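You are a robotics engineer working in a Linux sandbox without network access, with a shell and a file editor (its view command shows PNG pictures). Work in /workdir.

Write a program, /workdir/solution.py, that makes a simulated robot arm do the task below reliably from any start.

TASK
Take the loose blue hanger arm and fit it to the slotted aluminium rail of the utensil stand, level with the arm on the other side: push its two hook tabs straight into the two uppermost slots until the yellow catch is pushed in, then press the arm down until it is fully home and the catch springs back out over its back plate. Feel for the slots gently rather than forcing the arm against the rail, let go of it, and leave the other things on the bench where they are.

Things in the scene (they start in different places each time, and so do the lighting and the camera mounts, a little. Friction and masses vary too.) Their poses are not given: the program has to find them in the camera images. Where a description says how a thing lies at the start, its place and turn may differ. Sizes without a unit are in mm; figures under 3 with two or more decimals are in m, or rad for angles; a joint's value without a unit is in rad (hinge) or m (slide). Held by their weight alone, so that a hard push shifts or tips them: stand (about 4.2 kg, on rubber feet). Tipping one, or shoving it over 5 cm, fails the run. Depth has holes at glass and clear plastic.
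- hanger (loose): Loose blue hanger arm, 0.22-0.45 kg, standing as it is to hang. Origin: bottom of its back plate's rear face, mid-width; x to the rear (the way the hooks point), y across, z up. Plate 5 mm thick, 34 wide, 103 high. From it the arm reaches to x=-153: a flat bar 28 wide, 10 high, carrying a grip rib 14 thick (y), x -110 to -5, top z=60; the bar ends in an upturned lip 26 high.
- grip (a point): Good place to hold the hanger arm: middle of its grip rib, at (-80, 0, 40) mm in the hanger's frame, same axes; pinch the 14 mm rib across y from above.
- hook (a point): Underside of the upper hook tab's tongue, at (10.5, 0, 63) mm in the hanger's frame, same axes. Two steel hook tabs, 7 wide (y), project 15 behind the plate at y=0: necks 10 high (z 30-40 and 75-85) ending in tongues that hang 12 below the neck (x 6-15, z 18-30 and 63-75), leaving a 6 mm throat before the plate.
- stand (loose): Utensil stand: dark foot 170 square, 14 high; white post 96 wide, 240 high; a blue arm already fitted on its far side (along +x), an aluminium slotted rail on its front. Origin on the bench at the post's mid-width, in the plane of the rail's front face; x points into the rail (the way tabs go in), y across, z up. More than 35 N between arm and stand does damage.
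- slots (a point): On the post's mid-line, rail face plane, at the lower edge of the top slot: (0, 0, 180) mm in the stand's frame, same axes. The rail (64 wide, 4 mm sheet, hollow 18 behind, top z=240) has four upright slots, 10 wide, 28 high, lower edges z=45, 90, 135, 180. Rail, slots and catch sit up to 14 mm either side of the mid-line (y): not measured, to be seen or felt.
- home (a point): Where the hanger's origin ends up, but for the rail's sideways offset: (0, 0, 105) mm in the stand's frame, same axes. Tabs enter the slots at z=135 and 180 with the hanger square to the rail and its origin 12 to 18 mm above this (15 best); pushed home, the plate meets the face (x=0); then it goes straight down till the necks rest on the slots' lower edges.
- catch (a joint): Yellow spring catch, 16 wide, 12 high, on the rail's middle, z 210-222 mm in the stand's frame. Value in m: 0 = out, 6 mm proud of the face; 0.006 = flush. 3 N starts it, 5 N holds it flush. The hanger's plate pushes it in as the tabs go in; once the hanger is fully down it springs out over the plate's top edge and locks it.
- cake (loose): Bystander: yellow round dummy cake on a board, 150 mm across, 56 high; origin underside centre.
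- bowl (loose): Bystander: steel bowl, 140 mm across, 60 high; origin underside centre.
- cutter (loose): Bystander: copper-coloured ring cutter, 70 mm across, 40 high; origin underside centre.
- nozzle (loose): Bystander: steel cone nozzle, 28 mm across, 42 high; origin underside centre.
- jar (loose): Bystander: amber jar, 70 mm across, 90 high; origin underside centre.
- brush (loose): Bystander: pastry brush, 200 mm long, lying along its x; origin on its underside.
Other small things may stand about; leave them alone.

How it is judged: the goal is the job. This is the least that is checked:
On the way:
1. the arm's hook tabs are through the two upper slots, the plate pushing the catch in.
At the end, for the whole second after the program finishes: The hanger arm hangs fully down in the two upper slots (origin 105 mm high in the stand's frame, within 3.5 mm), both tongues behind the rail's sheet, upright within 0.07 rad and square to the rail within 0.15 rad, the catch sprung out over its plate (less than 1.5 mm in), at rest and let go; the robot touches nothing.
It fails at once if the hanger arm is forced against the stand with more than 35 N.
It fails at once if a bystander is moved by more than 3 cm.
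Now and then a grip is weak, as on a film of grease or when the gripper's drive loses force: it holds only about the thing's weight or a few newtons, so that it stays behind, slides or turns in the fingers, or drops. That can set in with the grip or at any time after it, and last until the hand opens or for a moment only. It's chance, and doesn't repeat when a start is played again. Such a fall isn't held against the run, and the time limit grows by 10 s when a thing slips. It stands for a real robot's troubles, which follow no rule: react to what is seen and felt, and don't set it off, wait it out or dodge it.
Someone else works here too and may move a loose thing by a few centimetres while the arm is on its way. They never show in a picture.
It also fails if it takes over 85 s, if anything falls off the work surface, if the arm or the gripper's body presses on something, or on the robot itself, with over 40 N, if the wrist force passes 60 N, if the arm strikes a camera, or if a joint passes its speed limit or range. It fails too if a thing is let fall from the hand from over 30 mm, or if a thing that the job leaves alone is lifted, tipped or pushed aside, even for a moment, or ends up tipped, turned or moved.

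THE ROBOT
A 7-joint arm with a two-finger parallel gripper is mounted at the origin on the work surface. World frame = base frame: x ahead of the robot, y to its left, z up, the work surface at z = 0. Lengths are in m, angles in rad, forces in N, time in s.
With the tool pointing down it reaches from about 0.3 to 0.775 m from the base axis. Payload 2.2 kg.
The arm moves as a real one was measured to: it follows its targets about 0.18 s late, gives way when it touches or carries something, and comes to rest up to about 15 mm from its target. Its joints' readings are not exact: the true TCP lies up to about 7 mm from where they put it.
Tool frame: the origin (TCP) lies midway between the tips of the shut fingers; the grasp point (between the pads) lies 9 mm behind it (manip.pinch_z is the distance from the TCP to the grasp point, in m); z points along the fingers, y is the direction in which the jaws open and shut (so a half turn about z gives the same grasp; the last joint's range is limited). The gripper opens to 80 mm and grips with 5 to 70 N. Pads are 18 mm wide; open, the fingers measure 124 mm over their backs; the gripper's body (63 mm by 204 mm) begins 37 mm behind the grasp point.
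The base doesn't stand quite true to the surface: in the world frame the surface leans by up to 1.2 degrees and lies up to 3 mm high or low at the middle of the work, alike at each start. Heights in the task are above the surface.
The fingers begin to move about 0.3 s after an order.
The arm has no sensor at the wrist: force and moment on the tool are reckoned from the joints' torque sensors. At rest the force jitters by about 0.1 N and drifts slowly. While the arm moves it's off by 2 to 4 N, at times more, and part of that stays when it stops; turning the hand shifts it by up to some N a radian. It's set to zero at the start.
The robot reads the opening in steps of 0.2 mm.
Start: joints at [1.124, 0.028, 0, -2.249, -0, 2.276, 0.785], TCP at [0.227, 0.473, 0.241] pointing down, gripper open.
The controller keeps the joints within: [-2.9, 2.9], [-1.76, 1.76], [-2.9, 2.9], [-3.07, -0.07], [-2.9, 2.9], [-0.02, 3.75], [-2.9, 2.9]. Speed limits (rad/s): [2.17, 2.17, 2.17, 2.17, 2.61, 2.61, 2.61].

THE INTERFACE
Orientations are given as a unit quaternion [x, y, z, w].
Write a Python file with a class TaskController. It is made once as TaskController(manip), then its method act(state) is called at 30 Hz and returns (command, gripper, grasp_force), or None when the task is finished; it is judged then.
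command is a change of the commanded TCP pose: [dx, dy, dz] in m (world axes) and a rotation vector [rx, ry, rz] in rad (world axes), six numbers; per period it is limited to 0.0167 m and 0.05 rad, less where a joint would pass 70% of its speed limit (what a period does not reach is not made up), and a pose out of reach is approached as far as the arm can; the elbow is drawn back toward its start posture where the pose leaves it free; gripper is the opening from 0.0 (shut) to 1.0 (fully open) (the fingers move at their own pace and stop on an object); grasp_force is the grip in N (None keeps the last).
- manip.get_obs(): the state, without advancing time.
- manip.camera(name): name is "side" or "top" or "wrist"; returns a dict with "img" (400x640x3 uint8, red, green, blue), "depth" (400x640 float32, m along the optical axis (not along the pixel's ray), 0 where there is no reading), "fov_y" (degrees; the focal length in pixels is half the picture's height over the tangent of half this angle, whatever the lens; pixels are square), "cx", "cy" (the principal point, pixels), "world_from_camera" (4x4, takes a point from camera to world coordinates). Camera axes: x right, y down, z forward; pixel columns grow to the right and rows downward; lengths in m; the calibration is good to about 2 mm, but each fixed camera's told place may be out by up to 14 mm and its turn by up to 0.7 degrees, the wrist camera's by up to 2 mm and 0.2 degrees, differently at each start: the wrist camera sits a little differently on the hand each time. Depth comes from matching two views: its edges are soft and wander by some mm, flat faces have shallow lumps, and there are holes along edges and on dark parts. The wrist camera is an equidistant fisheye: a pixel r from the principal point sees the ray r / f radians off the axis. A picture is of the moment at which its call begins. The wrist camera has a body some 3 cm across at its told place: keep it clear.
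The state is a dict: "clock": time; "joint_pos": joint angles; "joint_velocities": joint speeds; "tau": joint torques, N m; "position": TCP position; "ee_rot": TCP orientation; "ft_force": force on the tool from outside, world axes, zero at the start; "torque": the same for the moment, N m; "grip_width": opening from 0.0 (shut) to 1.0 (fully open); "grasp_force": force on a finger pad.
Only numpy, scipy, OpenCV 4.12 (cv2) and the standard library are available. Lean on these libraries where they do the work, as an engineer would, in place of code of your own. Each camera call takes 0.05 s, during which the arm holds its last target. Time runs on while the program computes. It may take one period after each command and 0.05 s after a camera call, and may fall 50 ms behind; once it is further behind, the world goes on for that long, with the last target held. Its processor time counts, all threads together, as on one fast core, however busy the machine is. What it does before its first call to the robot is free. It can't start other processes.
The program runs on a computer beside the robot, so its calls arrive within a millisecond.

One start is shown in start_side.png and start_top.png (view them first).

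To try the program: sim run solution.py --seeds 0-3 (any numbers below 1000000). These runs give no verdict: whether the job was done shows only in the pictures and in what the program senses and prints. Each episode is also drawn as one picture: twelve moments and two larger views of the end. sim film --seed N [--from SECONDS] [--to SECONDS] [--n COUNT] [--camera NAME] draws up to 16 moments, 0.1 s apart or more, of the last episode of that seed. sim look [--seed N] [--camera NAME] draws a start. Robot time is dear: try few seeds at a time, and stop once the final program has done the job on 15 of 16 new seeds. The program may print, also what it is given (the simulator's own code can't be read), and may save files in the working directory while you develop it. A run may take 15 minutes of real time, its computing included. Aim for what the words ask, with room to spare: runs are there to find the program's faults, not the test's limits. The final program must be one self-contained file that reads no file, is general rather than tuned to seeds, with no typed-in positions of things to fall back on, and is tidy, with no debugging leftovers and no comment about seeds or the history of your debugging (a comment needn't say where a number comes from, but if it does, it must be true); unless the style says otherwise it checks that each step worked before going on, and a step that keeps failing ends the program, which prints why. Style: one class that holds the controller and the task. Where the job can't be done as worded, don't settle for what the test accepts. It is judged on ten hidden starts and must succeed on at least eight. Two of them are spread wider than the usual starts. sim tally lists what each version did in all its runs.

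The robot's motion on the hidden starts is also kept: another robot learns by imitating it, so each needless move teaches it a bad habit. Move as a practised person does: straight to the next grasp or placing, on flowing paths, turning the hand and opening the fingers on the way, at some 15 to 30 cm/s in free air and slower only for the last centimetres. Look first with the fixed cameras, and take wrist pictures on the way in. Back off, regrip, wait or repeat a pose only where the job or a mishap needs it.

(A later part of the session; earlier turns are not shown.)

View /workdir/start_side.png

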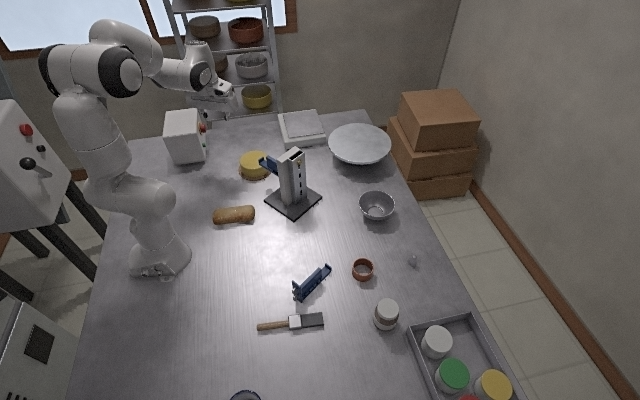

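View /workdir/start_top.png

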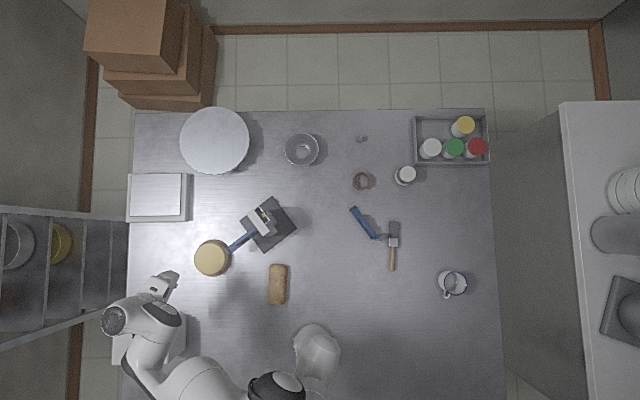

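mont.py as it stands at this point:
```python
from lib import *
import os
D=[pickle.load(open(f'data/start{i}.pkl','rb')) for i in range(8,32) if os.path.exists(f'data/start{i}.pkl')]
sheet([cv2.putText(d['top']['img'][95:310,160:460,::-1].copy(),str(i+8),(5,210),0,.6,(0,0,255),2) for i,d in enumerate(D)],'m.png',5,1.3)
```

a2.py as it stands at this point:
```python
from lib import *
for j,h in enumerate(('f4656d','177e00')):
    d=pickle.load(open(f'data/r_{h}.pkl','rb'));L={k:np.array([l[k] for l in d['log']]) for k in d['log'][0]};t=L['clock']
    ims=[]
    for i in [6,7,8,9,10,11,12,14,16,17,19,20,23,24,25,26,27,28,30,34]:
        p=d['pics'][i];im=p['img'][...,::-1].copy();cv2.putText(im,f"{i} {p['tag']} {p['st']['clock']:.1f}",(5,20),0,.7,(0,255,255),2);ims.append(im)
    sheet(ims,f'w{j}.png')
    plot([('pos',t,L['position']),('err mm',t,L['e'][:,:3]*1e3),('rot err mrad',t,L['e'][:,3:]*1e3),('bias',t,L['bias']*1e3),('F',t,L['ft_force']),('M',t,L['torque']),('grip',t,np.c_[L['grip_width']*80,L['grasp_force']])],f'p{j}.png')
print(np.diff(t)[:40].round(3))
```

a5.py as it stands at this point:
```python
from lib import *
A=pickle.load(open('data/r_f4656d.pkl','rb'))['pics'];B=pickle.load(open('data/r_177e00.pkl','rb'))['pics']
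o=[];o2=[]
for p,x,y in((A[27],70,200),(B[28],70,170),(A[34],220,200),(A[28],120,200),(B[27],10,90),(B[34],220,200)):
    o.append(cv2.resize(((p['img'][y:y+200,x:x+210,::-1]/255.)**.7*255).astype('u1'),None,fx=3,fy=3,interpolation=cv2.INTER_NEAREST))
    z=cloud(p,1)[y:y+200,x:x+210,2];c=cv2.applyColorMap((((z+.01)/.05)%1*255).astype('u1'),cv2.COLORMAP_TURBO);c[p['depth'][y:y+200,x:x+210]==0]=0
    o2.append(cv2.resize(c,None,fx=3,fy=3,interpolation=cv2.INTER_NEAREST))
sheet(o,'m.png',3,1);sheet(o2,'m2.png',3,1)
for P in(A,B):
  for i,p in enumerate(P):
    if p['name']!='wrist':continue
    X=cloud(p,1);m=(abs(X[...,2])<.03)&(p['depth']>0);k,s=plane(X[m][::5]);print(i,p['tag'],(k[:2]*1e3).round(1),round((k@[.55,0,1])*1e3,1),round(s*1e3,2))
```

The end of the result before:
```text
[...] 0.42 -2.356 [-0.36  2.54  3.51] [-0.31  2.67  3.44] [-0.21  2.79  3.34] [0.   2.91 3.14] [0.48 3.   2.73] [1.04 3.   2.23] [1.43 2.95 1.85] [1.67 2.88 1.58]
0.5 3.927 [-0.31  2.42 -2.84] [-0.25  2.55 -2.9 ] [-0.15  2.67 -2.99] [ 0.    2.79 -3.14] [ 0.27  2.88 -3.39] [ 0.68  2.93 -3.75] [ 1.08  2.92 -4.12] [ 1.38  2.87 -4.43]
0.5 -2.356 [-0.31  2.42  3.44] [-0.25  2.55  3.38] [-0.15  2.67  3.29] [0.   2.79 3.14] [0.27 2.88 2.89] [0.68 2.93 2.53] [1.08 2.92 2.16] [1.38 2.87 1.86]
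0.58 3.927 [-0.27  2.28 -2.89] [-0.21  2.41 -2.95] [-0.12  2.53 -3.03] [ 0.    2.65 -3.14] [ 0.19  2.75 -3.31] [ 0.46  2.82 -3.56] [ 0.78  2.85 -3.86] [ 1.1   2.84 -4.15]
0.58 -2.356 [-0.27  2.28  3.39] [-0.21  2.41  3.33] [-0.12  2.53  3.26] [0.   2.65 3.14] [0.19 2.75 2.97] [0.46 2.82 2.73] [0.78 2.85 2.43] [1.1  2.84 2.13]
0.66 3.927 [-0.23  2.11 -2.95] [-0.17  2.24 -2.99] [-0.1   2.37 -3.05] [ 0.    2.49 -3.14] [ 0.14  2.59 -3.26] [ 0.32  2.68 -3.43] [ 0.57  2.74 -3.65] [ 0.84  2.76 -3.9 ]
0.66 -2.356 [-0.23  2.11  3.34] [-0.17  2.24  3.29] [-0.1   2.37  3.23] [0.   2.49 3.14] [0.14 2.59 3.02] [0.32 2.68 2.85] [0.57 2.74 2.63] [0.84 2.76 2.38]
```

```bash
cd /workdir; cat > solution.py <<'E'
"""Fit the loose hanger arm into the two top slots of the utensil stand's rail.

The fixed cameras give rough places. Wrist pictures, taken on the move, give the
hanger's pose (on the bench, then in the hand), the stand's pose and the rail's
sideways offset. Motions are sums of overlapping smooth strokes, followed by a
servo that makes up for the arm's sag and joint friction and limits its push.

A frame is a 4x4 matrix. A pose is the tool's [x, y, z, yaw, pitch, roll], with
pitch and roll zero when it points down and the yaw not wrapped.
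"""
from collections import deque
from itertools import product
from types import SimpleNamespace

import cv2
import numpy as np
from scipy import ndimage
from scipy.optimize import least_squares
from scipy.spatial import cKDTree
from scipy.spatial.transform import Rotation

cv2.setNumThreads(1)

# Shapes, as boxes [x0, x1, y0, y1, z0, z1] in their own frames.
HANGER = np.array([[-5, 0, -17, 17, 0, 103],             # back plate
                   [-153, 0, -14, 14, 0, 10],            # bar
                   [-110, 0, -7, 7, 0, 60],              # rib
                   [-153, -148, -14, 14, 0, 26]]) / 1e3  # lip
TABS = np.array([[0, 15, -3.5, 3.5, 18, 85]]) / 1e3
STAND = np.array([[-48, 122, -85, 85, 0, 14],            # foot
                  [0, 52, -48, 48, 0, 240],              # rail and post
                  [52, 205, -28, 28, 105, 165]]) / 1e3   # fitted arm
HAND = np.array([[-10, 10, -36, 36, -20, 0],             # finger tips, part open
                 [-12, 12, -46, 46, -46, -20],           # fingers
                 [-32, 32, -102, 102, -112, -46],        # body
                 [-45, 45, -45, 45, -200, -112],         # wrist
                 [32, 97, -20, 20, -112, -74]]) / 1e3    # camera
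POST_X, POST_TOP = 0.037, 0.240      # the foot is centred under the post
FOOT_HALF, FOOT_TOP = 0.085, 0.014
SLOT_BOTTOMS = (0.045, 0.090, 0.135, 0.180)
TAB_LENGTH = 0.015
ENTRY_Z, HOME_Z = 0.120, 0.105       # heights of the hanger's origin on the stand
CARRY_Z = 0.160                      # clears the bystanders and shows the slots

# Robot.
PERIOD, LAG = 1 / 30, 0.21
LINKS = ((0, 0.333, 0), (0, 0, -1), (0, 0.316, 1), (0.0825, 0, 1),
         (-0.0825, 0.384, -1), (0, 0, 1), (0.088, 0.2192, 1))  # a, d, sin(alpha)
JOINT_LOW = np.array([-2.8, -1.7, -2.8, -3.0, -2.8, 0.1, -2.75])   # with margins
JOINT_HIGH = np.array([2.8, 1.7, 2.8, -0.85, 2.8, 3.65, 2.75])
JOINT_STEP = 0.62 * PERIOD * np.array([2.17] * 4 + [2.61] * 3)
TOOL_STIFFNESS = np.diag([300.0] * 3 + [10.0] * 3)
JOINT_STIFFNESS = np.diag([40.0, 30, 50, 25, 35, 25, 10])
JOINT_FRICTION = np.array([0.55, 0.75, 0.63, 1.24, 0.97, 0.55, 0.4])
SPEED, TURN_RATE = 0.21, 0.85        # means over a stroke; peaks are 1.5 times these
MAX_OPENING, PART_OPEN, GRIP_FORCE = 0.080, 0.046, 70.0
ATTEMPTS = 5


def frame(xyz=(0, 0, 0), rotvec=(0, 0, 0)):
    result = np.eye(4)
    result[:3, :3] = cv2.Rodrigues(np.array(rotvec, float))[0]
    result[:3, 3] = xyz
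    return result


def to_world(where, points):
    return points @ where[:3, :3].T + where[:3, 3]


def to_local(where, points):
    return (points - where[:3, 3]) @ where[:3, :3]


def relative(base, other):
    return np.linalg.inv(base) @ other


def twist(start, end):
    """Shift and rotation vector, in world axes, from one frame to another."""
    turn = Rotation.from_matrix(end[:3, :3] @ start[:3, :3].T).as_rotvec()
    return np.r_[end[:3, 3] - start[:3, 3], turn]


def twisted(start, change):
    result = frame(rotvec=change[3:]) @ start
    result[:3, 3] = start[:3, 3] + change[:3]
    return result


def heading(where):
    return np.arctan2(where[1, 0], where[0, 0])


def frame_of(pose):
    turn = Rotation.from_euler("ZYX", pose[3:] + [0, 0, np.pi])
    return frame(pose[:3], turn.as_rotvec())


def pose_of(tool, near_yaw):
    yaw, pitch, roll = Rotation.from_matrix(tool[:3, :3] * [1, -1, -1]).as_euler("ZYX")
    yaw += 2 * np.pi * round((near_yaw - yaw) / (2 * np.pi))
    return np.r_[tool[:3, 3], yaw, pitch, roll]


def box_distance(points, boxes):
    """Signed distance from points to a union of boxes."""
    points = points[..., None, :]
    gap = np.maximum(boxes[:, 0::2] - points, points - boxes[:, 1::2])
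    outside = np.linalg.norm(np.maximum(gap, 0), axis=-1)
    return (outside + np.minimum(gap.max(-1), 0)).min(-1)


def box_points(boxes, spacing=0.04):
    """A coarse grid of points that fills some boxes."""
    return np.array([point for box in boxes for point in product(
        *(np.linspace(a, b, 2 + int((b - a) / spacing)) for a, b in box.reshape(3, 2)))])


def thinned(points, count):
    return points[np.random.default_rng(0).permutation(len(points))[:count]]


def grown(mask, radius):
    """A mask dilated by some pixels, or eroded if their number is negative."""
    operation = cv2.dilate if radius > 0 else cv2.erode
    return operation(mask.view(np.uint8), np.ones((2 * abs(radius) + 1,) * 2, np.uint8)) > 0


def blobs(mask, gap):
    """Up to four of a mask's largest parts, largest first, bridging small gaps."""
    labels = cv2.connectedComponents(grown(mask, gap).view(np.uint8))[1]
    sizes = np.bincount(labels[mask])
    return [mask & (labels == i) for i in np.argsort(-sizes)[:4] if sizes[i] >= 30]


def kinematics(joints):
    """The tool's frame and Jacobian."""
    link, links = np.eye(4), []
    for (a, d, s), angle in zip(LINKS, joints):
        c, cos, sin = 1 - abs(s), np.cos(angle), np.sin(angle)
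        link = link @ np.array([[cos, -sin, 0, a], [sin * c, cos * c, -s, -s * d],
                                [sin * s, cos * s, c, c * d], [0, 0, 0, 1]])
        links.append(link)
    axes, origins = np.array(links)[:, :3, 2:].transpose(2, 0, 1)
    jacobian = np.c_[np.cross(axes, origins[-1] - origins), axes].T
    return link @ frame(rotvec=(0, 0, -np.pi / 4)), jacobian


def reachable(pose):
    """Whether the arm, elbow upright, holds a pose well inside its joints' ranges."""
    bearing = np.arctan2(pose[1], pose[0])
    joints = np.array([bearing, 0.4, 0, -1.9, 0, 2.3, bearing + np.pi / 4 - pose[3]])
    target = frame_of(pose)
    for _ in range(12):
        tool, jacobian = kinematics(joints)
        error = twist(tool, target)
        if np.abs(error).max() < 2e-3:
            return bool(np.all((joints > JOINT_LOW) & (joints < JOINT_HIGH)))
        jacobian[:, 2] = 0
        step = np.linalg.lstsq(jacobian, error, rcond=None)[0]
        joints += step / max(1, np.abs(step).max() / 0.5)
    return False


def duration(change):
    """Time for a free-air stroke; short ones are slower, to keep them gentle."""
    length, turn = np.linalg.norm(change[:3]), np.linalg.norm(change[3:])
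    return max(length / SPEED, 2.4 * length ** 0.5, turn / TURN_RATE, turn ** 0.5, 0.25)


def remaining(strokes, time):
    """What is left at some time of strokes (start time, duration, change of pose)."""
    left = np.zeros(6)
    for start, span, change in strokes:
        done = min(max((time - start) / span, 0), 1)
        left += change * (1 - done * done * (3 - 2 * done))
    return left


class TaskController:
    def __init__(self, manip):
        self.hand_points = box_points(HAND)
        self.hanger_points = box_points(np.r_[HANGER, TABS])
        self.manip = manip
        self.state = manip.get_obs()
        self.tool = self.measured_tool()
        self.force = np.zeros(3)

        self.time = 0.0
        self.goal = pose_of(self.tool, self.state["joint_pos"][0])
        self.strokes = []
        self.commanded = self.tool
        self.bias = np.zeros(6)       # the servo's integral term
        self.drag = np.zeros(7)       # the way each joint is being moved, -1 to 1
        self.push_limits = []         # (direction, newtons) not to be passed
        self.free_force = np.zeros(3)  # the force reading just before contact
        self.opening = MAX_OPENING

        self.rays = {}
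        self.camera_mount = None
        self.bench = np.eye(4)
        self.clutter = None           # where on the bench something stands
        self.hanger = None            # its frame when last seen out of the hand
        self.held = None              # its frame in the tool's, while gripped
        self.first_held = None
        self.stand = None
        self.stand_seen = None        # the last wrist view that gave the stand's pose
        self.rail_offsets = []        # (sideways offset, weight) of each slot seen
        self.script = self.run()

    # ------------------------------------------------------------------ motion

    def act(self, state):
        elapsed = min(max(state["clock"] - self.state["clock"], PERIOD), 0.09)
        self.state = state
        self.time += elapsed
        self.tool = self.measured_tool()
        self.force += 0.4 * (state["ft_force"] - self.force)
        try:
            next(self.script)
        except StopIteration:
            return None
        except RuntimeError as reason:
            print(f"Stopped: {reason}")
            return None
        return self.servo(elapsed), self.opening / MAX_OPENING, GRIP_FORCE

    def measured_tool(self):
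        return frame(self.state["position"], Rotation.from_quat(self.state["ee_rot"]).as_rotvec())

    def planned(self, ago=0.0):
        return self.goal - remaining(self.strokes, self.time - ago)

    def servo(self, elapsed):
        """This period's command: the plan, PI feedback and friction feed-forward."""
        self.strokes = [s for s in self.strokes if s[0] + s[1] > self.time - 2 * LAG]
        expected = (self.planned(LAG - 0.06) + self.planned(LAG + 0.06)) / 2
        error = twist(self.tool, frame_of(expected))
        for direction, limit in self.push_limits:
            allowed = 0.0016 * (limit - self.push(direction))
            error[:3] -= direction * max(error[:3] @ direction - allowed, 0)
        bound = np.repeat([0.04, 0.15], 3)
        self.bias = np.clip(self.bias + 2.5 * elapsed * error, -bound, bound)

        jacobian = kinematics(self.state["joint_pos"])[1]
        inverse = np.linalg.pinv(jacobian)
        plan = frame_of(self.planned())
        joint_step = inverse @ twist(frame_of(self.planned(elapsed)), plan)
        self.drag = np.clip(self.drag + np.clip(joint_step / 0.001, -0.3, 0.3), -1, 1)
        stiffness = jacobian.T @ TOOL_STIFFNESS @ jacobian + JOINT_STIFFNESS
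        friction = jacobian @ np.linalg.solve(stiffness, JOINT_FRICTION * self.drag)

        step = twist(self.commanded, twisted(plan, self.bias + 0.35 * error + friction))
        step /= max(1, np.linalg.norm(step[:3]) / 0.0165, np.linalg.norm(step[3:]) / 0.0495,
                    np.abs(inverse @ step / JOINT_STEP).max())
        self.commanded = twisted(self.commanded, step)
        return step

    def push(self, direction):
        """How hard the tool presses along a direction."""
        return (self.free_force - self.force) @ direction

    def add_stroke(self, change, span=None, delay=0.0):
        self.strokes.append((self.time + delay, span or duration(change), change))
        self.goal = self.goal + change

    def go(self, tool, span=None):
        """Blend a stroke that ends at this tool frame into the present motion."""
        self.add_stroke(pose_of(tool, self.goal[3]) - self.goal, span)

    def halt(self):
        """Drop the rest of the plan and brake."""
        here, before = self.planned(), self.planned(LAG)
        self.goal, self.strokes = before, []
        self.add_stroke(1.35 * (here - before), 1.5 * LAG, -LAG)

    def time_left(self):
        return max((s[0] + s[1] for s in self.strokes), default=-np.inf) - self.time

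    def wait(self, seconds, until=lambda: False):
        """Let time pass; returns whether the condition came true."""
        end = self.time + seconds
        while self.time < end and not until():
            yield
        return until()

    def finger_gap(self):
        return self.state["grip_width"] * MAX_OPENING

    def stand_clearance(self, pose):
        points = self.hand_points
        if self.held is not None:
            points = np.r_[points, to_world(self.held, self.hanger_points)]
        return box_distance(to_world(relative(self.stand, frame_of(pose)), points), STAND).min()

    def travel(self, end, height, margin):
        """Start an arc to a pose: up, across at about this height, down.

        It is the most direct of some arcs that keeps a margin to the stand.
        """
        start, up = self.goal, np.eye(6)[2]
        margin = min(margin, 0.9 * self.stand_clearance(start), 0.9 * self.stand_clearance(end))
        across = (end - start) * (1 - up)
        away = (start + end)[:2] / 2 - self.stand[:2, 3]
        away = np.r_[away / np.linalg.norm(away), 0, 0, 0, 0]
        best, best_clearance = None, -np.inf
        for higher, wider in ((0, 0), (0, 0.025), (0.04, 0), (0, 0.05), (0.04, 0.05),
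                              (0, 0.09), (0.08, 0.05), (0.14, 0)):
            top = max(height, start[2], end[2]) + higher
            rise, fall = (top - start[2]) * up, (end[2] - top) * up
            span = duration(across) + wider / SPEED
            leave = duration(rise) * np.interp(start[2], (0.05, 0.14), (0.5, 0))
            sink = 1.25 * duration(fall)
            land = leave + span + sink * np.interp(end[2], (0.05, 0.14), (0.4, 0.1))
            strokes = [(0, duration(rise), rise), (leave, span, across),
                       (leave, span / 2, wider * away), (leave + span / 2, span / 2, -wider * away),
                       (max(land - sink, 0), sink, fall)]
            clearance = min(self.stand_clearance(end - remaining(strokes, time))
                            for time in np.linspace(leave, leave + span, 20))
            if clearance > best_clearance:
                best, best_clearance = strokes, clearance
            if clearance >= margin:
                break
        if best_clearance < min(margin, 0.005):
            raise RuntimeError("there is no clear way past the stand")
        for delay, span, change in best:
            self.add_stroke(change, span, delay)

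    # ------------------------------------------------------------------ vision

    def look(self, name):
        """Take a picture; its points are in the frame of the bench as it shows it."""
        shot = self.manip.camera(name)
        depth, camera = shot["depth"], shot["world_from_camera"]
        focal = len(depth) / 2 / np.tan(np.radians(shot["fov_y"]) / 2)
        if name not in self.rays:
            rows, columns = np.indices(depth.shape)
            x, y = (columns - shot["cx"]) / focal, (rows - shot["cy"]) / focal
            angle = np.hypot(x, y) + 1e-9
            stretch = np.tan(angle) / angle if name == "wrist" else 1
            self.rays[name] = np.dstack([x * stretch, y * stretch, x * 0 + 1]).astype(np.float32)
        view = SimpleNamespace(image=shot["img"], depth=depth, rays=self.rays[name], camera=camera,
                               focal=focal, centre=(shot["cx"], shot["cy"]), time=self.time)
        if name == "wrist":
            if self.camera_mount is None:
                self.camera_mount = relative(self.tool, camera)
            view.tool = camera @ np.linalg.inv(self.camera_mount)
        cloud = view.rays * depth[..., None]

        sample = to_world(camera, cloud[::5, ::5].reshape(-1, 3))
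        reach = np.hypot(sample[:, 0], sample[:, 1])
        low = (np.abs(sample[:, 2]) < 0.04) & (sample[:, 0] > 0.1) & (reach < 0.9)
        if low.sum() < 100:
            raise RuntimeError(f"the {name} camera does not show the bench")
        terms, heights = np.c_[sample[low, :2], np.ones(low.sum())], sample[low, 2]
        plane = np.array([0, 0, np.median(heights)])
        for band in (0.02, 0.01, 0.006, 0.004, 0.003):
            flat = np.abs(terms @ plane - heights) < band
            plane = np.linalg.lstsq(terms[flat], heights[flat], rcond=None)[0]
        view.bench = frame((0, 0, plane[2]), (plane[1], -plane[0], 0))
        view.points = cv2.transform(cloud, relative(view.bench, camera)[:3])
        view.height = view.points[..., 2].copy()

        white = np.median(view.image[::5, ::5].reshape(-1, 3)[low][flat], axis=0)
        red, green, blue = (channel * np.float32(white.mean() / level)
                            for channel, level in zip(cv2.split(view.image), white))
        view.blue = (blue > 1.22 * red + 4) & (blue > 1.1 * green)
        view.yellow = np.minimum(red, green) > 1.3 * blue + 4
        return view

    @staticmethod
    def fit_hanger(points, start, freedoms, scale):
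        """Move a hanger frame, along some of its six freedoms, onto seen points.

        Returns the frame and the share of the points that it explains.
        """
        middle = np.array([-0.075, 0, 0.03])
        local = to_local(start, points) - middle
        basis = np.eye(6)[list(freedoms)] * np.repeat([1, 15], 3)

        def misfit(values):
            change = values @ basis
            return box_distance(to_local(frame(change[:3], change[3:]), local) + middle, HANGER)

        fit = least_squares(misfit, np.zeros(len(basis)), loss="soft_l1", f_scale=scale / 3,
                            x_scale=0.01, ftol=1e-3, max_nfev=12)
        change = fit.x @ basis
        found = start @ frame(middle + change[:3], change[3:]) @ frame(-middle)
        return found, np.mean(np.abs(fit.fun) < scale)

    def find_hanger(self, view, scale, rolls=(0,)):
        """The frame of the hanger resting on the bench at one of some rolls, or None."""
        reach = np.hypot(view.points[..., 0], view.points[..., 1])
        low = view.blue & (np.abs(view.height - 0.04) < 0.05) & (reach < 0.9)
        best, best_share = None, 0.6
        for blob in blobs(low, 2):
            points = thinned(view.points[blob], 250).astype(float)
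            centre = points[:, :2].mean(0)
            axis = np.linalg.svd(points[:, :2] - centre, full_matrices=False)[2][0]
            if not 0.11 < np.ptp(np.percentile(points[:, :2] @ axis, (1, 99))) < 0.2:
                continue
            for roll, flip in product(rolls, (0, np.pi)):
                yaw = np.arctan2(axis[1], axis[0]) + flip
                start = (frame((*centre, 0.016 if roll else 0.03), (0, 0, yaw))
                         @ frame(rotvec=(roll, 0, 0)) @ frame((0.07, 0, -0.03)))
                found, share = self.fit_hanger(points, start, (0, 2, 4) if roll else (0, 1, 5), scale)
                if share > best_share:
                    best, best_share = view.bench @ found, share
        return best

    def survey(self):
        """Find the hanger, the stand and the clutter with the fixed cameras."""
        for name in ("top", "side"):
            view = self.look(name)
            reach = np.hypot(view.points[..., 0], view.points[..., 1])
            near = (view.depth > 0) & (reach < 0.9)
            if self.hanger is None:
                self.hanger = self.find_hanger(view, 0.006)
            if self.clutter is None:
                raised = cv2.medianBlur(view.height, 3) > 0.007
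                self.clutter = cKDTree(view.points[near & raised & ~grown(view.blue, 5)][:, :2])
            arm = view.points[near & view.blue & (np.abs(view.height - 0.14) < 0.035)][:, :2]
            for blob in blobs(near & (np.abs(view.height - POST_TOP) < 0.012), 1):
                post = view.points[blob][:, :2].mean(0)
                spokes = (arm - post)[np.linalg.norm(arm - post, axis=1) < 0.19]
                if self.stand is None and len(spokes) > 20:
                    x, y = spokes.mean(0)
                    self.stand = (view.bench @ frame((*post, 0), (0, 0, np.arctan2(y, x)))
                                  @ frame((-POST_X, 0, 0)))
            if self.hanger is not None and self.stand is not None:
                return
        raise RuntimeError("the fixed cameras do not show both the hanger and the stand")

    def track_stand(self, view):
        """Update the stand's frame from the outline of its foot and the rail's face."""
        prior = relative(view.bench, self.stand @ frame((POST_X, 0, 0)))
        prior = frame((*prior[:2, 3], 0), (0, 0, heading(prior)))
        level = np.rint(view.height / FOOT_TOP)
        bench, foot = level == 0, level == 1
        plateau = grown(np.abs(view.height - FOOT_TOP) < 0.003, -1)
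        rim = (grown(bench, 1) & grown(foot, 1) & (bench | foot) & grown(plateau, 6)
               & ~grown(view.blue | ((level > 1) & (view.depth > 0)), 4))
        rim = to_local(prior, view.points[rim])
        rim = rim[np.abs(rim[:, :2]).max(1) < FOOT_HALF + 0.07]
        if len(rim) < 60:
            return
        # A ray through the rim meets a near side half way up, or grazes a far side's top.
        eye = to_local(view.bench @ prior, view.camera[:3, 3])
        slope = (rim - eye) / (rim - eye)[:, 2:]
        rim = np.stack([eye + slope * (z - eye[2]) for z in (FOOT_TOP / 2, FOOT_TOP)])

        def sides(x, y, yaw):
            local = to_local(frame((x, y, 0), (0, 0, yaw)), rim)[..., :2]
            return local.min(0) - FOOT_HALF, local.max(0) + FOOT_HALF

        guesses = []
        for yaw in np.linspace(-0.35, 0.35, 21):
            bins = np.rint(np.concatenate(sides(0, 0, yaw)) / 0.002).astype(int) + 35
            votes = [np.convolve(np.bincount(b[(b >= 0) & (b <= 70)], minlength=71), (1, 2, 1), "same")
                     for b in bins.T]
            guesses.append((votes[0].max() * votes[1].max(), *(0.002 * (np.argmax(votes, 1) - 35)), yaw))
        values = np.array(max(guesses)[1:])

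        tall = view.points[::3, ::3][np.abs(view.height[::3, ::3] - 0.11) < 0.085]
        tall = to_local(prior, tall)
        local = to_local(frame((*values[:2], 0), (0, 0, values[2])), tall)
        face = tall[(np.abs(local[:, 0] + POST_X) < 0.004) & (np.abs(local[:, 1]) < 0.016)]

        def misfit(values):
            high, low = sides(*values)
            sunk = to_local(frame((*values[:2], 0), (0, 0, values[2])), face)[:, 0] + POST_X
            return np.r_[np.maximum(high, -low).max(1), sunk]

        fit = least_squares(misfit, values, loss="cauchy", f_scale=0.0015, x_scale=(0.01, 0.01, 0.1),
                            ftol=1e-5, max_nfev=12)
        high, low = sides(*fit.x)
        fitting = np.abs(fit.fun[:len(high)]) < 0.002
        if np.bincount(np.maximum(high, -low).argmax(1)[fitting], minlength=2).min() < 60:
            return
        found = view.bench @ prior @ frame((*fit.x[:2], 0), (0, 0, fit.x[2])) @ frame((-POST_X, 0, 0))
        self.measure_slots(view, found)

        # The joints' errors change with posture, so only views from nearby are averaged.
        change, gain = twist(self.stand, found), 1.0
        if self.stand_seen is not None and np.linalg.norm(change[:3]) < 0.004:
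            moved = np.linalg.norm(view.camera[:3, 3] - self.stand_seen.camera[:3, 3])
            gain = min(0.35 + moved / 0.12, 1.0)
        self.stand, self.stand_seen = twisted(self.stand, gain * change), view

    def measure_slots(self, view, stand):
        """Note the sideways place of each slot that is in plain view."""
        camera = relative(stand, view.camera)
        slant = abs(np.arctan2(camera[1, 3], -camera[0, 3]))
        if slant > 0.9:
            return
        across = np.linspace(-0.024, 0.024, 193)
        for bottom in SLOT_BOTTOMS:
            patch = np.stack(np.meshgrid(0.0015, bottom + np.linspace(0.012, 0.021, 7), across), -1)
            patch = to_local(camera, patch[:, 0])
            off_axis = np.hypot(patch[..., 0], patch[..., 1])
            scale = view.focal * np.arctan2(off_axis, patch[..., 2]) / off_axis
            pixels = (patch[..., :2] * scale[..., None] + view.centre).astype(np.float32)
            depth = cv2.remap(view.depth, pixels, None, cv2.INTER_NEAREST, borderValue=1e-3)
            if np.any((depth > 0) & (depth < patch[..., 2] - 0.015)):
                continue
            shade = cv2.remap(view.image, pixels, None, cv2.INTER_LINEAR).mean((0, 2))
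            darkest = ndimage.uniform_filter1d(shade, 24)[30:-30].argmin() + 30
            metal = np.median(shade)
            runs = ndimage.label(shade < (shade[darkest] + metal) / 2)[0]
            slot = across[runs == runs[darkest]]
            if shade[darkest] < 0.6 * metal and 0.004 < np.ptp(slot) < 0.012:
                doubt = np.linalg.norm(patch[0, 0]) * (1 + 3 * slant)
                self.rail_offsets.append((slot.mean(), doubt ** -2))

    def track_held(self, view):
        """Update the hanger's frame in the hand; returns whether it was seen there."""
        mask = (grown(view.blue, -2) & (view.depth > 0) & (view.depth < 0.2))[::3, ::3]
        points = to_world(relative(view.tool, view.bench), view.points[::3, ::3][mask])
        points = thinned(points[np.abs(points[:, 1]) < 0.025], 400)
        if len(points) < 100:
            return False
        held, share = self.fit_hanger(points, self.held, (0, 2, 4), 0.0015)
        if share < 0.7:
            return False
        # The outline of the bar's free end gives the sideways place.
        camera = relative(held, self.camera_mount)
        rays = view.rays[view.blue] @ camera[:3, :3].T
        bar = camera[:3, 3] + rays * ((HANGER[1, 5] - camera[2, 3]) / rays[:, 2:])
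        bar = bar[(np.abs(bar[:, 0] + 0.131) < 0.011) & (np.abs(bar[:, 1]) < 0.019)]
        if len(bar) > 200:
            held = held @ frame((0, bar[:, 1].mean(), 0))
        self.held = held
        return True
E
cat > t1.py <<'E'
import os;os.environ['OMP_NUM_THREADS']=os.environ['OPENBLAS_NUM_THREADS']='1'
import pickle,time,numpy as np
from solution import *
np.set_printoptions(suppress=True,linewidth=170,precision=2)
if not hasattr(TaskController,'run'):TaskController.run=lambda s:None
class M:
    pinch_z=.0088
    def __init__(s,d):s.d=d
    def get_obs(s):return s.d['st']
    def camera(s,n):return s.d[n]
def f(T):return np.r_[T[:3,3]*1e3,Rotation.from_matrix(T[:3,:3]).as_euler('ZYX',degrees=True)]
if __name__=='__main__':
  for i in range(32):
    c=TaskController(M(pickle.load(open(f'data/start{i}.pkl','rb'))));t=time.time();c.survey();t=time.time()-t
    h2=c.find_hanger(c.look('side'),.006)
    print(i,f(c.hanger)[[0,1,3]].round(),None if h2 is None else f(h2)[[0,1,3]].round(),f(c.stand)[[0,1,3]].round(),np.hypot(*to_world(c.stand,np.array([-.1,0,0]))[:2]).round(3),round(t,3))
  for i,h in((2,'f4656d'),(3,'177e00')):
    m=M(pickle.load(open(f'data/start{i}.pkl','rb')));c=TaskController(m);c.survey();c.look('wrist')
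    for j,p in enumerate(pickle.load(open(f'data/r_{h}.pkl','rb'))['pics']):
        if p['name']!='wrist':continue
        m.d['wrist']=p;t0=time.time();v=c.look('wrist');t1=time.time();c.rail_offsets=[];c.stand_seen=None;c.track_stand(v);t2=time.time()
        if j<20: H=c.find_hanger(v,.003)
        else:
            if c.held is None:c.held=np.linalg.inv(frame((-.08,0,.031),(0,np.pi,0)))
            H=c.held if 0 else (np.linalg.inv(c.held) if c.track_held(v) else None)
        t3=time.time()
        print(j,f(c.stand)[:4] if c.stand_seen else None,np.array([o[0]*1e3 for o in c.rail_offsets]),None if H is None else f(H)[:5],(np.diff([t0,t1,t2,t3])*1e3).round())
E
python3 t1.py
```

```text
0 [603. -86.  54.] [588. -82.  56.] [610. 129. 117.] 0.656 0.038
1 [ 606. -196.   11.] [ 616. -217.   13.] [668. 160. 145.] 0.757 0.024
2 [493. -84. 155.] [482. -86. 156.] [641. 174. 121.] 0.698 0.027
3 [ 427. -119. -165.] [ 433. -117. -161.] [580. 231. 134.] 0.668 0.022
4 [ 444. -141. -125.] [ 452. -152. -120.] [523. 179. 119.] 0.578 0.023
5 [ 497. -224. -158.] [ 496. -223. -156.] [529. 165. 125.] 0.592 0.023
6 [597. -90. -21.] [609. -78. -22.] [465. 105. 129.] 0.528 0.022
7 [ 505. -105.  -56.] [501. -98. -56.] [638. 186. 140.] 0.725 0.026
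8 [573. -97.  35.] [ 576. -100.   35.] [546. 166. 140.] 0.63 0.025
9 [ 475. -125. -165.] [ 465. -116. -162.] [511. 276. 138.] 0.622 0.024
10 [ 653. -213.  -16.] [ 654. -193.  -13.] [698. 100. 121.] 0.749 0.022
11 [ 524. -271. -116.] [ 544. -272. -114.] [555. 118. 145.] 0.64 0.024
12 [600. -89.  73.] [587. -83.  73.] [642. 186. 121.] 0.702 0.024
13 [ 610. -198. -137.] [ 584. -208. -137.] [607. 134. 126.] 0.667 0.025
14 [ 432. -104. -178.] [ 431. -119. -175.] [570.  79. 141.] 0.648 0.025
15 [ 494. -238. -104.] [ 494. -238. -104.] [596. 180. 118.] 0.649 0.034
16 [ 530. -249.  -69.] [ 548. -244.  -66.] [612. 199. 128.] 0.683 0.022
17 [480. -91. 148.] [ 483. -101.  149.] [534.  93. 127.] 0.594 0.022
18 [ 419. -185. -175.] [ 409. -176. -175.] [608. 139. 117.] 0.655 0.025
19 [ 502. -267. -142.] [ 497. -281. -140.] [571. 247. 119.] 0.64 0.027
20 [ 531. -175.   28.] [ 541. -172.   25.] [620.  76. 132.] 0.687 0.025
21 [ 483. -147. -135.] [ 459. -167. -136.] [545. 238. 118.] 0.611 0.024
22 [ 564. -325. -117.] None [608. 211. 136.] 0.694 0.026
23 [ 657. -169.   -6.] [ 647. -165.   -7.] [564. 258. 138.] 0.666 0.026
24 [438.   7. 138.] [451. -15. 127.] [474. 291. 132.] 0.583 0.025
25 [470. -72. 150.] [487. -60. 148.] [630. 125. 129.] 0.695 0.023
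26 [ 541. -299.  -45.] [ 559. -301.  -48.] [620. 122. 137.] 0.695 0.027
27 [ 596. -151.   44.] [ 590. -142.   39.] [620.  87. 126.] 0.68 0.027
28 [ 593. -280.  -80.] [ 591. -290.  -82.] [641. 129. 119.] 0.691 0.027
29 [ 499. -235.  147.] None [541. 220. 127.] 0.617 0.026
30 [ 479. -189.  -97.] [ 496. -190.  -94.] [564. 214. 133.] 0.648 0.023
31 [ 574. -194.   97.] [ 539. -199.  100.] [643.  42. 130.] 0.708 0.024
2 [638.17 172.3   13.36 120.3 ] [] [487.89 -54.48   4.72 153.34   0.6 ] [16.  6.  9.]
3 [637.9  172.98  13.3  120.34] [] [491.11 -54.11   4.73 153.     0.58] [ 6.  6. 10.]
4 [638.43 172.17  13.67 120.15] [] None [4. 6. 9.]
5 [638.87 169.38  13.99 119.68] [] [486.82 -85.2    5.2  152.66   0.72] [ 3.  7. 16.]
6 [638.93 169.4   13.8  119.99] [] [487.78 -88.32   5.73 153.27   0.82] [ 4.  6. 10.]
7 [638.74 167.43  12.59 119.65] [] [496.07 -75.64   6.2  144.34   0.68] [3. 5. 9.]
8 [637.96 165.5   10.41 119.65] [] [ 613.44 -153.63    7.53  -25.5    -0.94] [4. 5. 9.]
9 [637.1  163.86   7.51 119.69] [] [484.93 -95.     3.93 154.83   0.89] [ 4.  6. 11.]
10 [634.63 163.36   3.57 119.65] [] [485.78 -96.93   1.82 154.9    0.77] [ 4.  7. 10.]
11 [633.21 164.15   2.33 119.84] [] [485.74 -95.66   1.1  154.69   0.69] [4. 7. 8.]
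12 [631.75 166.88   2.4  120.25] [] [484.44 -93.31   1.04 154.74   0.65] [4. 7. 8.]
13 [631.35 168.48   2.63 120.15] [] [ 500.42 -101.72    1.28  155.4     0.65] [4. 6. 9.]
14 [631.43 168.16   2.55 120.27] [] [ 496.71 -100.12    1.18  155.25    0.63] [ 5.  6. 11.]
15 [631.13 168.36   2.4  120.23] [] [ 500.97 -101.57    1.13  154.79    0.63] [4. 6. 8.]
16 [630.27 169.36   2.49 120.65] [] [501.27 -99.61   0.99 155.03   0.62] [ 4.  6. 10.]
17 None [] [ 633.55 -163.34    2.72  -26.24   -0.61] [5. 5. 9.]
18 None [] [ 633.85 -161.27    2.62  -25.04   -0.61] [ 4.  5. 11.]
19 None [] [ 657.22 -171.05    2.85  -24.7    -0.6 ] [ 5.  6. 10.]
20 None [] [-81.38  -0.55  30.49 180.     1.02] [6. 5. 7.]
21 None [] [-81.27  -0.46  30.55 180.     1.05] [4. 5. 4.]
22 None [] [-81.29  -0.45  30.42 180.     1.  ] [5. 5. 4.]
23 [631.47 168.52   2.17 119.97] [] [-81.39  -0.29  30.48 180.     1.02] [5. 7. 4.]
24 [632.49 166.68   1.66 120.12] [] [-81.28  -0.3   30.54 180.     1.12] [5. 7. 4.]
25 [632.98 166.24   1.8  119.98] [] [-81.3   -0.31  30.5  180.     1.12] [4. 7. 4.]
26 [633.04 165.82   2.3  119.86] [] [-81.18  -0.31  30.59 180.     1.29] [4. 7. 4.]
27 [633.52 166.31   3.07 119.95] [] [-81.28  -0.25  30.53 180.     1.05] [5. 7. 4.]
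28 [634.14 166.69   3.68 119.59] [] [-81.25  -0.25  30.58 180.     1.13] [4. 6. 4.]
29 [635.52 167.27   4.14 119.53] [] [-81.22  -0.25  30.42 180.     0.98] [4. 6. 4.]
30 [636.16 167.71   4.32 120.07] [] [-81.26  -0.26  30.6  180.     1.22] [4. 7. 4.]
31 [636.62 168.07   4.29 119.66] [] [-81.31  -0.3   30.57 180.     1.06] [3. 5. 4.]
32 [635.96 168.67   4.45 119.72] [] [-81.2   -0.27  30.55 180.     1.05] [4. 6. 4.]
33 [635.79 170.11   4.78 120.  ] [] [-81.2   -0.28  30.65 180.     1.24] [3. 5. 4.]
34 [635.41 169.92   4.8  120.18] [] [-81.23  -0.29  30.59 180.     1.09] [3. 5. 4.]
35 [635.53 170.09   4.86 120.04] [] [-81.21  -0.28  30.5  180.     1.04] [4. 6. 4.]
2 [588.42 247.12  13.88 134.06] [] None [10.  6.  7.]
3 [588.49 247.    13.89 134.  ] [] None [4. 6. 2.]
4 [588.76 247.01  14.3  134.06] [] None [ 4.  6. 13.]
5 [590.4  245.29  14.71 133.97] [] [ 432.39 -105.23    3.99 -167.68    1.45] [ 3.  6. 12.]
6 [590.35 244.26  14.47 134.01] [] [ 432.01 -107.75    4.5  -167.93    1.42] [ 3.  5. 10.]
7 [590.52 242.93  13.7  133.78] [] [ 428.24 -110.04    4.81 -166.9     1.38] [ 4.  5. 11.]
8 [589.74 240.28  11.97 134.15] [] [ 430.49 -111.15    4.88 -167.45    1.26] [ 4.  5. 11.]
9 [589.77 238.24   9.57 134.28] [] [ 429.12 -113.21    4.34 -167.78    1.08] [ 5.  5. 10.]
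10 [587.75 236.     6.15 134.16] [] [ 428.07 -115.4     2.98 -167.64    0.83] [ 4.  5. 15.]
11 [586.   236.71   4.95 134.23] [] [ 414.36  -93.72    2.2  -167.67    0.72] [4. 5. 8.]
12 [583.52 239.32   4.95 134.55] [] [ 417.84  -91.01    2.1  -167.04    0.69] [4. 7. 9.]
13 [583.25 240.37   5.24 134.09] [] [ 413.19  -91.16    2.07 -166.95    0.69] [ 4.  6. 10.]
14 [582.97 240.37   5.12 134.2 ] [] [ 412.89  -91.18    2.02 -166.93    0.68] [5. 6. 9.]
15 [582.84 240.78   5.22 134.24] [] [ 412.9   -90.8     2.02 -166.98    0.69] [4. 5. 9.]
16 [582.58 241.97   6.19 134.68] [] [ 417.19  -87.54    2.3  -167.73    0.76] [4. 5. 9.]
17 None [] [560.26 -51.73   4.33  13.89  -0.81] [ 4.  1. 11.]
18 None [] [559.48 -58.1    4.2   11.43  -0.8 ] [ 4.  1. 10.]
19 None [] [560.41 -53.71   4.21  13.07  -0.8 ] [ 5.  1. 11.]
20 None [] [-79.15  -0.79  30.03 180.     0.35] [4. 1. 7.]
21 None [] [-79.03  -0.68  30.04 180.     0.58] [5. 1. 4.]
22 None [] [-79.09  -0.66  29.99 180.     0.64] [4. 1. 4.]
23 [583.26 240.83   5.91 133.85] [] [-79.07  -0.5   30.15 180.     0.72] [4. 6. 4.]
24 [584.15 238.81   5.39 134.27] [] [-79.06  -0.51  30.04 180.     0.59] [4. 6. 4.]
25 [584.98 238.53   5.46 134.  ] [] [-79.04  -0.5   29.99 180.     0.55] [3. 6. 4.]
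26 [585.51 238.64   6.   134.13] [] [-79.05  -0.49  30.13 180.     0.66] [4. 7. 4.]
27 [586.31 239.11   6.63 133.9 ] [] [-78.98  -0.53  30.02 180.     0.53] [5. 7. 4.]
28 [587.29 239.2    6.94 134.1 ] [] [-78.96  -0.54  30.13 180.     0.6 ] [4. 7. 4.]
29 [587.47 238.78   6.93 133.72] [] [-78.98  -0.61  30.13 180.     0.71] [5. 6. 5.]
30 [588.47 239.9    6.88 134.1 ] [] [-79.05  -0.64  30.12 180.     0.53] [5. 6. 4.]
31 [589.27 239.77   6.74 134.2 ] [] [-79.05  -0.62  30.03 180.     0.43] [4. 5. 4.]
32 [588.57 240.14   6.85 134.1 ] [] [-78.9   -0.65  30.17 180.     0.66] [4. 6. 4.]
33 [587.9  241.43   7.11 134.08] [] [-79.08  -0.65  30.1  180.     0.49] [4. 6. 4.]
34 [587.51 241.91   7.13 134.22] [] [-79.03  -0.67  30.09 180.     0.58] [4. 6. 4.]
35 [587.46 241.85   7.16 134.34] [] [-79.03  -0.67  30.02 180.     0.5 ] [4. 6. 4.]
```

```bash
cd /workdir; cat > ed.py <<'E'
class Ed:
    def __enter__(e): e.s=open('/workdir/solution.py').read(); return e
    def __exit__(e,t,*a):
        if t is None: open('/workdir/solution.py','w').write(e.s)
    def r(e,a,b):
        assert e.s.count(a)==1,(e.s.count(a),a); e.s=e.s.replace(a,b)
    def between(e,a,b,new):
        i=e.s.index(a); j=e.s.index(b,i) if b else len(e.s); e.s=e.s[:i]+new+e.s[j:]
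E
python3 - <<'E'
from ed import Ed
with Ed() as e:
    e.r('''def box_points(''','''def faces_toward(boxes, eye):
    """The faces of some boxes that are turned to a point, as flat boxes."""
    faces = []
    for box, side in product(boxes, range(6)):
        if (eye[side // 2] > box[side]) == side % 2:
            faces.append(box.copy())
            faces[-1][side ^ 1] = box[side]
    return np.array(faces)


def box_points(''')
    e.r('''[-153, 0, -14, 14, 0, 10],            # bar
                   [-110, 0, -7, 7, 0, 60],              # rib
                   [-153, -148, -14, 14, 0, 26]]) / 1e3  # lip''','''[-153, -5, -14, 14, 0, 10],           # bar
                   [-110, -5, -7, 7, 10, 60],            # rib
                   [-153, -148, -14, 14, 0, 26]]) / 1e3  # lip''')
    e.r("        self.commanded = self.tool\n","        self.history = deque([np.r_[self.time, self.goal]], maxlen=12)\n        self.commanded = self.tool\n")
    e.between("    def planned(","    def servo",'''    def planned(self):
        return self.goal - remaining(self.strokes, self.time)

''')
    e.r('''self.time - 2 * LAG]
        expected = (self.planned(LAG - 0.06) + self.planned(LAG + 0.06)) / 2
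''','''self.time]
        self.history.append(np.r_[self.time, self.planned()])
        times, *values = np.transpose(self.history)
        past = self.time - LAG + np.array([-0.06, 0.06])
        expected = np.array([np.interp(past, times, value).mean() for value in values])
''')
    e.r("frame_of(self.planned(elapsed))","frame_of(self.history[-2][1:])")
    e.between("    def go(","    def wait(",'''    def go(self, tool, span=None):
        """Blend in a stroke that ends at this tool frame; returns when it will end."""
        return self.add_stroke(pose_of(tool, self.goal[3]) - self.goal, span)

    def halt(self):
        self.goal, self.strokes = self.planned(), []

''')
    e.r('''        self.strokes.append((self.time + delay, span or duration(change), change))
        self.goal = self.goal + change
''','''        span = span or duration(change)
        self.strokes.append((self.time + delay, span, change))
        self.goal = self.goal + change
        return self.time + delay + span
''')
    e.r('''        for delay, span, change in best:
            self.add_stroke(change, span, delay)
''','''        return max(self.add_stroke(change, span, delay) for delay, span, change in best)
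''')
    e.r("keeps a margin to the stand.\n","keeps a margin to the stand.\n        Returns when it will end.\n")
    e.r("def fit_hanger(points, start,","def fit_hanger(points, eye, start,")
    e.r("onto seen points.","onto points seen from eye.")
    e.r("        basis = np.eye(6)","        faces = faces_toward(HANGER, to_local(start, eye))\n        basis = np.eye(6)")
    e.r("+ middle, HANGER)","+ middle, faces)")
    e.r("self.fit_hanger(points, self.held,","self.fit_hanger(points, self.camera_mount[:3, 3], self.held,")
    e.r("        best, best_share = None, 0.6\n","        eye = to_local(view.bench, view.camera[:3, 3])\n        best, best_share = None, 0.6\n")
    e.r('''                found, share = self.fit_hanger(points, start, (0, 2, 4) if roll else (0, 1, 5), scale)
                if share > best_share:
                    best, best_share = view.bench @ found, share
''','''                start = start @ frame((np.percentile(to_local(start, points)[:, 0], 1) - HANGER[1, 0], 0, 0))
                found, share = self.fit_hanger(points, eye, start, (0, 2, 4) if roll else (0, 1, 5), scale)
                found = view.bench @ found
                if self.hanger is not None and np.linalg.norm(twist(self.hanger, found)[3:]) > 1:
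                    share -= 0.2
                if share > best_share:
                    best, best_share = found, share
''')
    e.r("0.11 < np.ptp","0.07 < np.ptp")
    e.r("        self.bench = np.eye(4)\n","")
E
python3 t1.py | cut -c1-140 | sed -n '1,50p;67,85p'; cat > t2.py <<'E'
from t1 import *
m=M(pickle.load(open(f'data/start2.pkl','rb')));c=TaskController(m);c.survey();c.look('wrist')
m.d['wrist']=pickle.load(open(f'data/r_f4656d.pkl','rb'))['pics'][27];v=c.look('wrist')
o=cv2.remap
def r(*a,**k):
    x=o(*a,**k);print(a[1][3,::48],x[3,::8]);return x
cv2.remap=r;c.track_stand(v)
E
python3 t2.py
```

```text
0 [605. -85.  54.] [588. -80.  56.] [610. 129. 117.] 0.656 0.034
1 [ 609. -196.   10.] [ 617. -217.   13.] [668. 160. 145.] 0.757 0.03
2 [492. -89. 156.] [491. -74. 155.] [641. 174. 121.] 0.698 0.029
3 [ 427. -120. -166.] [ 430. -102. -171.] [580. 231. 134.] 0.668 0.026
4 [ 444. -143. -126.] [ 451. -151. -120.] [523. 179. 119.] 0.578 0.024
5 [ 498. -224. -160.] [ 496. -222. -157.] [529. 165. 125.] 0.592 0.028
6 [596. -83. -20.] [604. -76. -23.] [465. 105. 129.] 0.528 0.022
7 [ 510. -106.  -56.] [500. -97. -57.] [638. 186. 140.] 0.725 0.026
8 [578. -96.  36.] [576. -99.  35.] [546. 166. 140.] 0.63 0.026
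9 [ 478. -127. -164.] [ 449. -121. -162.] [511. 276. 138.] 0.622 0.029
10 [ 652. -215.  -17.] [ 653. -193.  -13.] [698. 100. 121.] 0.749 0.026
11 [ 523. -274. -117.] [ 539. -269. -116.] [555. 118. 145.] 0.64 0.028
12 [602. -88.  73.] [591. -84.  73.] [642. 186. 121.] 0.702 0.028
13 [ 611. -197. -138.] [ 584. -207. -137.] [607. 134. 126.] 0.667 0.027
14 [ 434. -109. -176.] [ 433. -119. -174.] [570.  79. 141.] 0.648 0.028
15 [ 501. -239. -102.] [ 501. -239. -102.] [596. 180. 118.] 0.649 0.042
16 [ 533. -250.  -68.] [ 548. -243.  -66.] [612. 199. 128.] 0.683 0.028
17 [482. -94. 148.] [ 482. -101.  149.] [534.  93. 127.] 0.594 0.027
18 [ 419. -187. -175.] [ 413. -176. -175.] [608. 139. 117.] 0.655 0.028
19 [ 500. -269. -143.] [ 496. -278. -142.] [571. 247. 119.] 0.64 0.027
20 [ 532. -178.   28.] [ 541. -172.   25.] [620.  76. 132.] 0.687 0.025
21 [ 477. -150. -139.] [ 459. -166. -136.] [545. 238. 118.] 0.611 0.023
22 [ 564. -326. -117.] None [608. 211. 136.] 0.694 0.03
23 [ 657. -171.   -7.] [ 648. -165.   -7.] [564. 258. 138.] 0.666 0.028
24 [442.  10. 137.] [445. -15. 138.] [474. 291. 132.] 0.583 0.028
25 [486. -59. 148.] [486. -59. 148.] [630. 125. 129.] 0.695 0.053
26 [ 538. -302.  -46.] [ 558. -300.  -48.] [620. 122. 137.] 0.695 0.025
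27 [ 596. -151.   45.] [ 591. -142.   39.] [620.  87. 126.] 0.68 0.026
28 [ 599. -280.  -77.] [ 590. -290.  -83.] [641. 129. 119.] 0.691 0.029
29 [ 499. -237.  147.] None [541. 220. 127.] 0.617 0.026
30 [ 481. -190.  -98.] [ 498. -189.  -95.] [564. 214. 133.] 0.648 0.025
31 [ 577. -194.   98.] [ 539. -199.  101.] [643.  42. 130.] 0.708 0.038
2 [638.17 172.3   13.36 120.3 ] [] None [13.  5. 18.]
3 [637.9  172.98  13.3  120.34] [] None [ 7.  5. 15.]
4 [638.43 172.17  13.67 120.15] [] None [ 3.  5. 16.]
5 [638.87 169.38  13.99 119.68] [] [487.05 -85.44   5.2  152.76   0.72] [ 3.  6. 22.]
6 [638.93 169.4   13.8  119.99] [] [488.06 -87.94   5.75 152.97   0.82] [ 3.  5. 29.]
7 [638.74 167.43  12.59 119.65] [] [486.77 -90.01   5.81 154.06   0.9 ] [ 3.  5. 17.]
8 [637.96 165.5   10.41 119.65] [] [485.28 -93.01   5.2  154.91   0.94] [ 3.  4. 17.]
9 [637.1  163.86   7.51 119.69] [] [485.64 -95.34   3.94 154.88   0.89] [ 3.  5. 18.]
10 [634.63 163.36   3.57 119.65] [] [482.25 -95.04   1.77 154.59   0.77] [ 3.  7. 21.]
11 [633.21 164.15   2.33 119.84] [] [481.2  -94.14   1.05 155.01   0.69] [ 4.  6. 15.]
12 [631.75 166.88   2.4  120.25] [] [480.33 -91.24   0.99 154.62   0.65] [ 4.  6. 13.]
13 [631.35 168.48   2.63 120.15] [] [496.74 -99.64   1.23 155.28   0.65] [ 4.  5. 14.]
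14 [631.43 168.16   2.55 120.27] [] [ 496.6  -100.11    1.17  155.11    0.63] [ 4.  5. 12.]
15 [631.13 168.36   2.4  120.23] [] [496.92 -99.43   1.08 154.59   0.63] [ 3.  6. 12.]
16 [630.27 169.36   2.49 120.65] [] [496.4  -98.95   0.93 155.24   0.62] [ 4.  5. 16.]
17 None [] [495.72 -98.72   1.09 156.15   0.62] [ 4.  4. 13.]
18 None [] [495.59 -98.26   1.   156.12   0.61] [ 4.  5. 11.]
19 None [] [495.97 -97.46   0.98 155.7    0.6 ] [ 4.  6. 19.]
2 [588.42 247.12  13.88 134.06] [] [ 431.33  -96.71    2.82 -170.52    1.32] [ 9.  5. 21.]
3 [588.49 247.    13.89 134.  ] [] [ 431.37  -98.04    2.76 -169.96    1.34] [ 3.  5. 13.]
4 [588.76 247.01  14.3  134.06] [] [ 432.98 -101.62    3.18 -168.8     1.4 ] [ 3.  5. 22.]
5 [590.4  245.29  14.71 133.97] [] [ 433.44 -104.76    4.02 -167.89    1.45] [ 3.  5. 29.]
6 [590.35 244.26  14.47 134.01] [] [ 432.6  -107.68    4.52 -167.91    1.42] [ 3.  5. 29.]
7 [590.52 242.93  13.7  133.78] [] [ 427.29 -109.88    4.8  -167.25    1.38] [ 3.  4. 15.]
8 [589.74 240.28  11.97 134.15] [] [ 430.66 -111.13    4.88 -167.48    1.26] [ 3.  4. 15.]
9 [589.77 238.24   9.57 134.28] [] [ 429.43 -113.22    4.34 -167.75    1.08] [ 3.  4. 16.]
10 [587.75 236.     6.15 134.16] [] [ 428.14 -115.72    2.98 -167.43    0.83] [ 3.  5. 24.]
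11 [586.   236.71   4.95 134.23] [] [ 414.07  -92.48    2.2  -168.15    0.72] [ 3.  5. 15.]
12 [583.52 239.32   4.95 134.55] [] [ 413.2   -91.87    2.05 -167.22    0.69] [ 3.  5. 16.]
13 [583.25 240.37   5.24 134.09] [] [ 413.16  -91.22    2.07 -166.91    0.69] [ 4.  5. 16.]
14 [582.97 240.37   5.12 134.2 ] [] [ 412.89  -91.18    2.02 -166.93    0.68] [ 4.  5. 15.]
15 [582.84 240.78   5.22 134.24] [] [ 412.83  -90.81    2.02 -167.      0.69] [ 4.  5. 18.]
16 [582.58 241.97   6.19 134.68] [] [ 413.06  -89.27    2.24 -167.23    0.76] [ 3.  4. 14.]
17 None [] [ 413.09  -88.77    2.17 -166.69    0.81] [ 4.  1. 13.]
18 None [] [ 413.13  -89.53    2.11 -166.12    0.81] [ 3.  1. 13.]
19 None [] [ 413.05  -89.74    2.09 -166.23    0.8 ] [ 4.  1. 17.]
20 None [] [-79.21  -0.79  30.06 180.     0.35] [3. 1. 8.]
[[224.56 264.53]
 [222.1  269.88]
 [219.54 275.48]
 [216.89 281.33]
 [214.13 287.45]] [0.36 0.36 0.37 0.37 0.37 0.37 0.37 0.37 0.37 0.37 0.37 0.37 0.37 0.37 0.37 0.37 0.37 0.37 0.37 0.37 0.37 0.38 0.38 0.38 0.38]
[[257.56 276.01]
 [255.88 281.63]
 [254.14 287.5 ]
 [252.32 293.63]
 [250.43 300.05]] [0.39 0.39 0.39 0.39 0.39 0.39 0.39 0.39 0.39 0.39 0.39 0.39 0.39 0.4  0.4  0.4  0.4  0.4  0.4  0.4  0.4  0.4  0.4  0.4  0.4 ]
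[[290.65 286.81]
 [289.77 292.61]
 [288.85 298.67]
 [287.89 305.  ]
 [286.89 311.61]] [0.14 0.14 0.15 0.15 0.   0.   0.   0.   0.   0.   0.   0.   0.   0.   0.12 0.11 0.11 0.11 0.11 0.11 0.   0.11 0.   0.   0.  ]
[[323.13 296.72]
 [323.01 302.63]
 [322.87 308.79]
 [322.73 315.22]
 [322.59 321.91]] [0.08 0.08 0.08 0.08 0.08 0.08 0.08 0.08 0.08 0.08 0.08 0.08 0.08 0.08 0.08 0.08 0.08 0.08 0.08 0.08 0.08 0.08 0.08 0.08 0.08]
```

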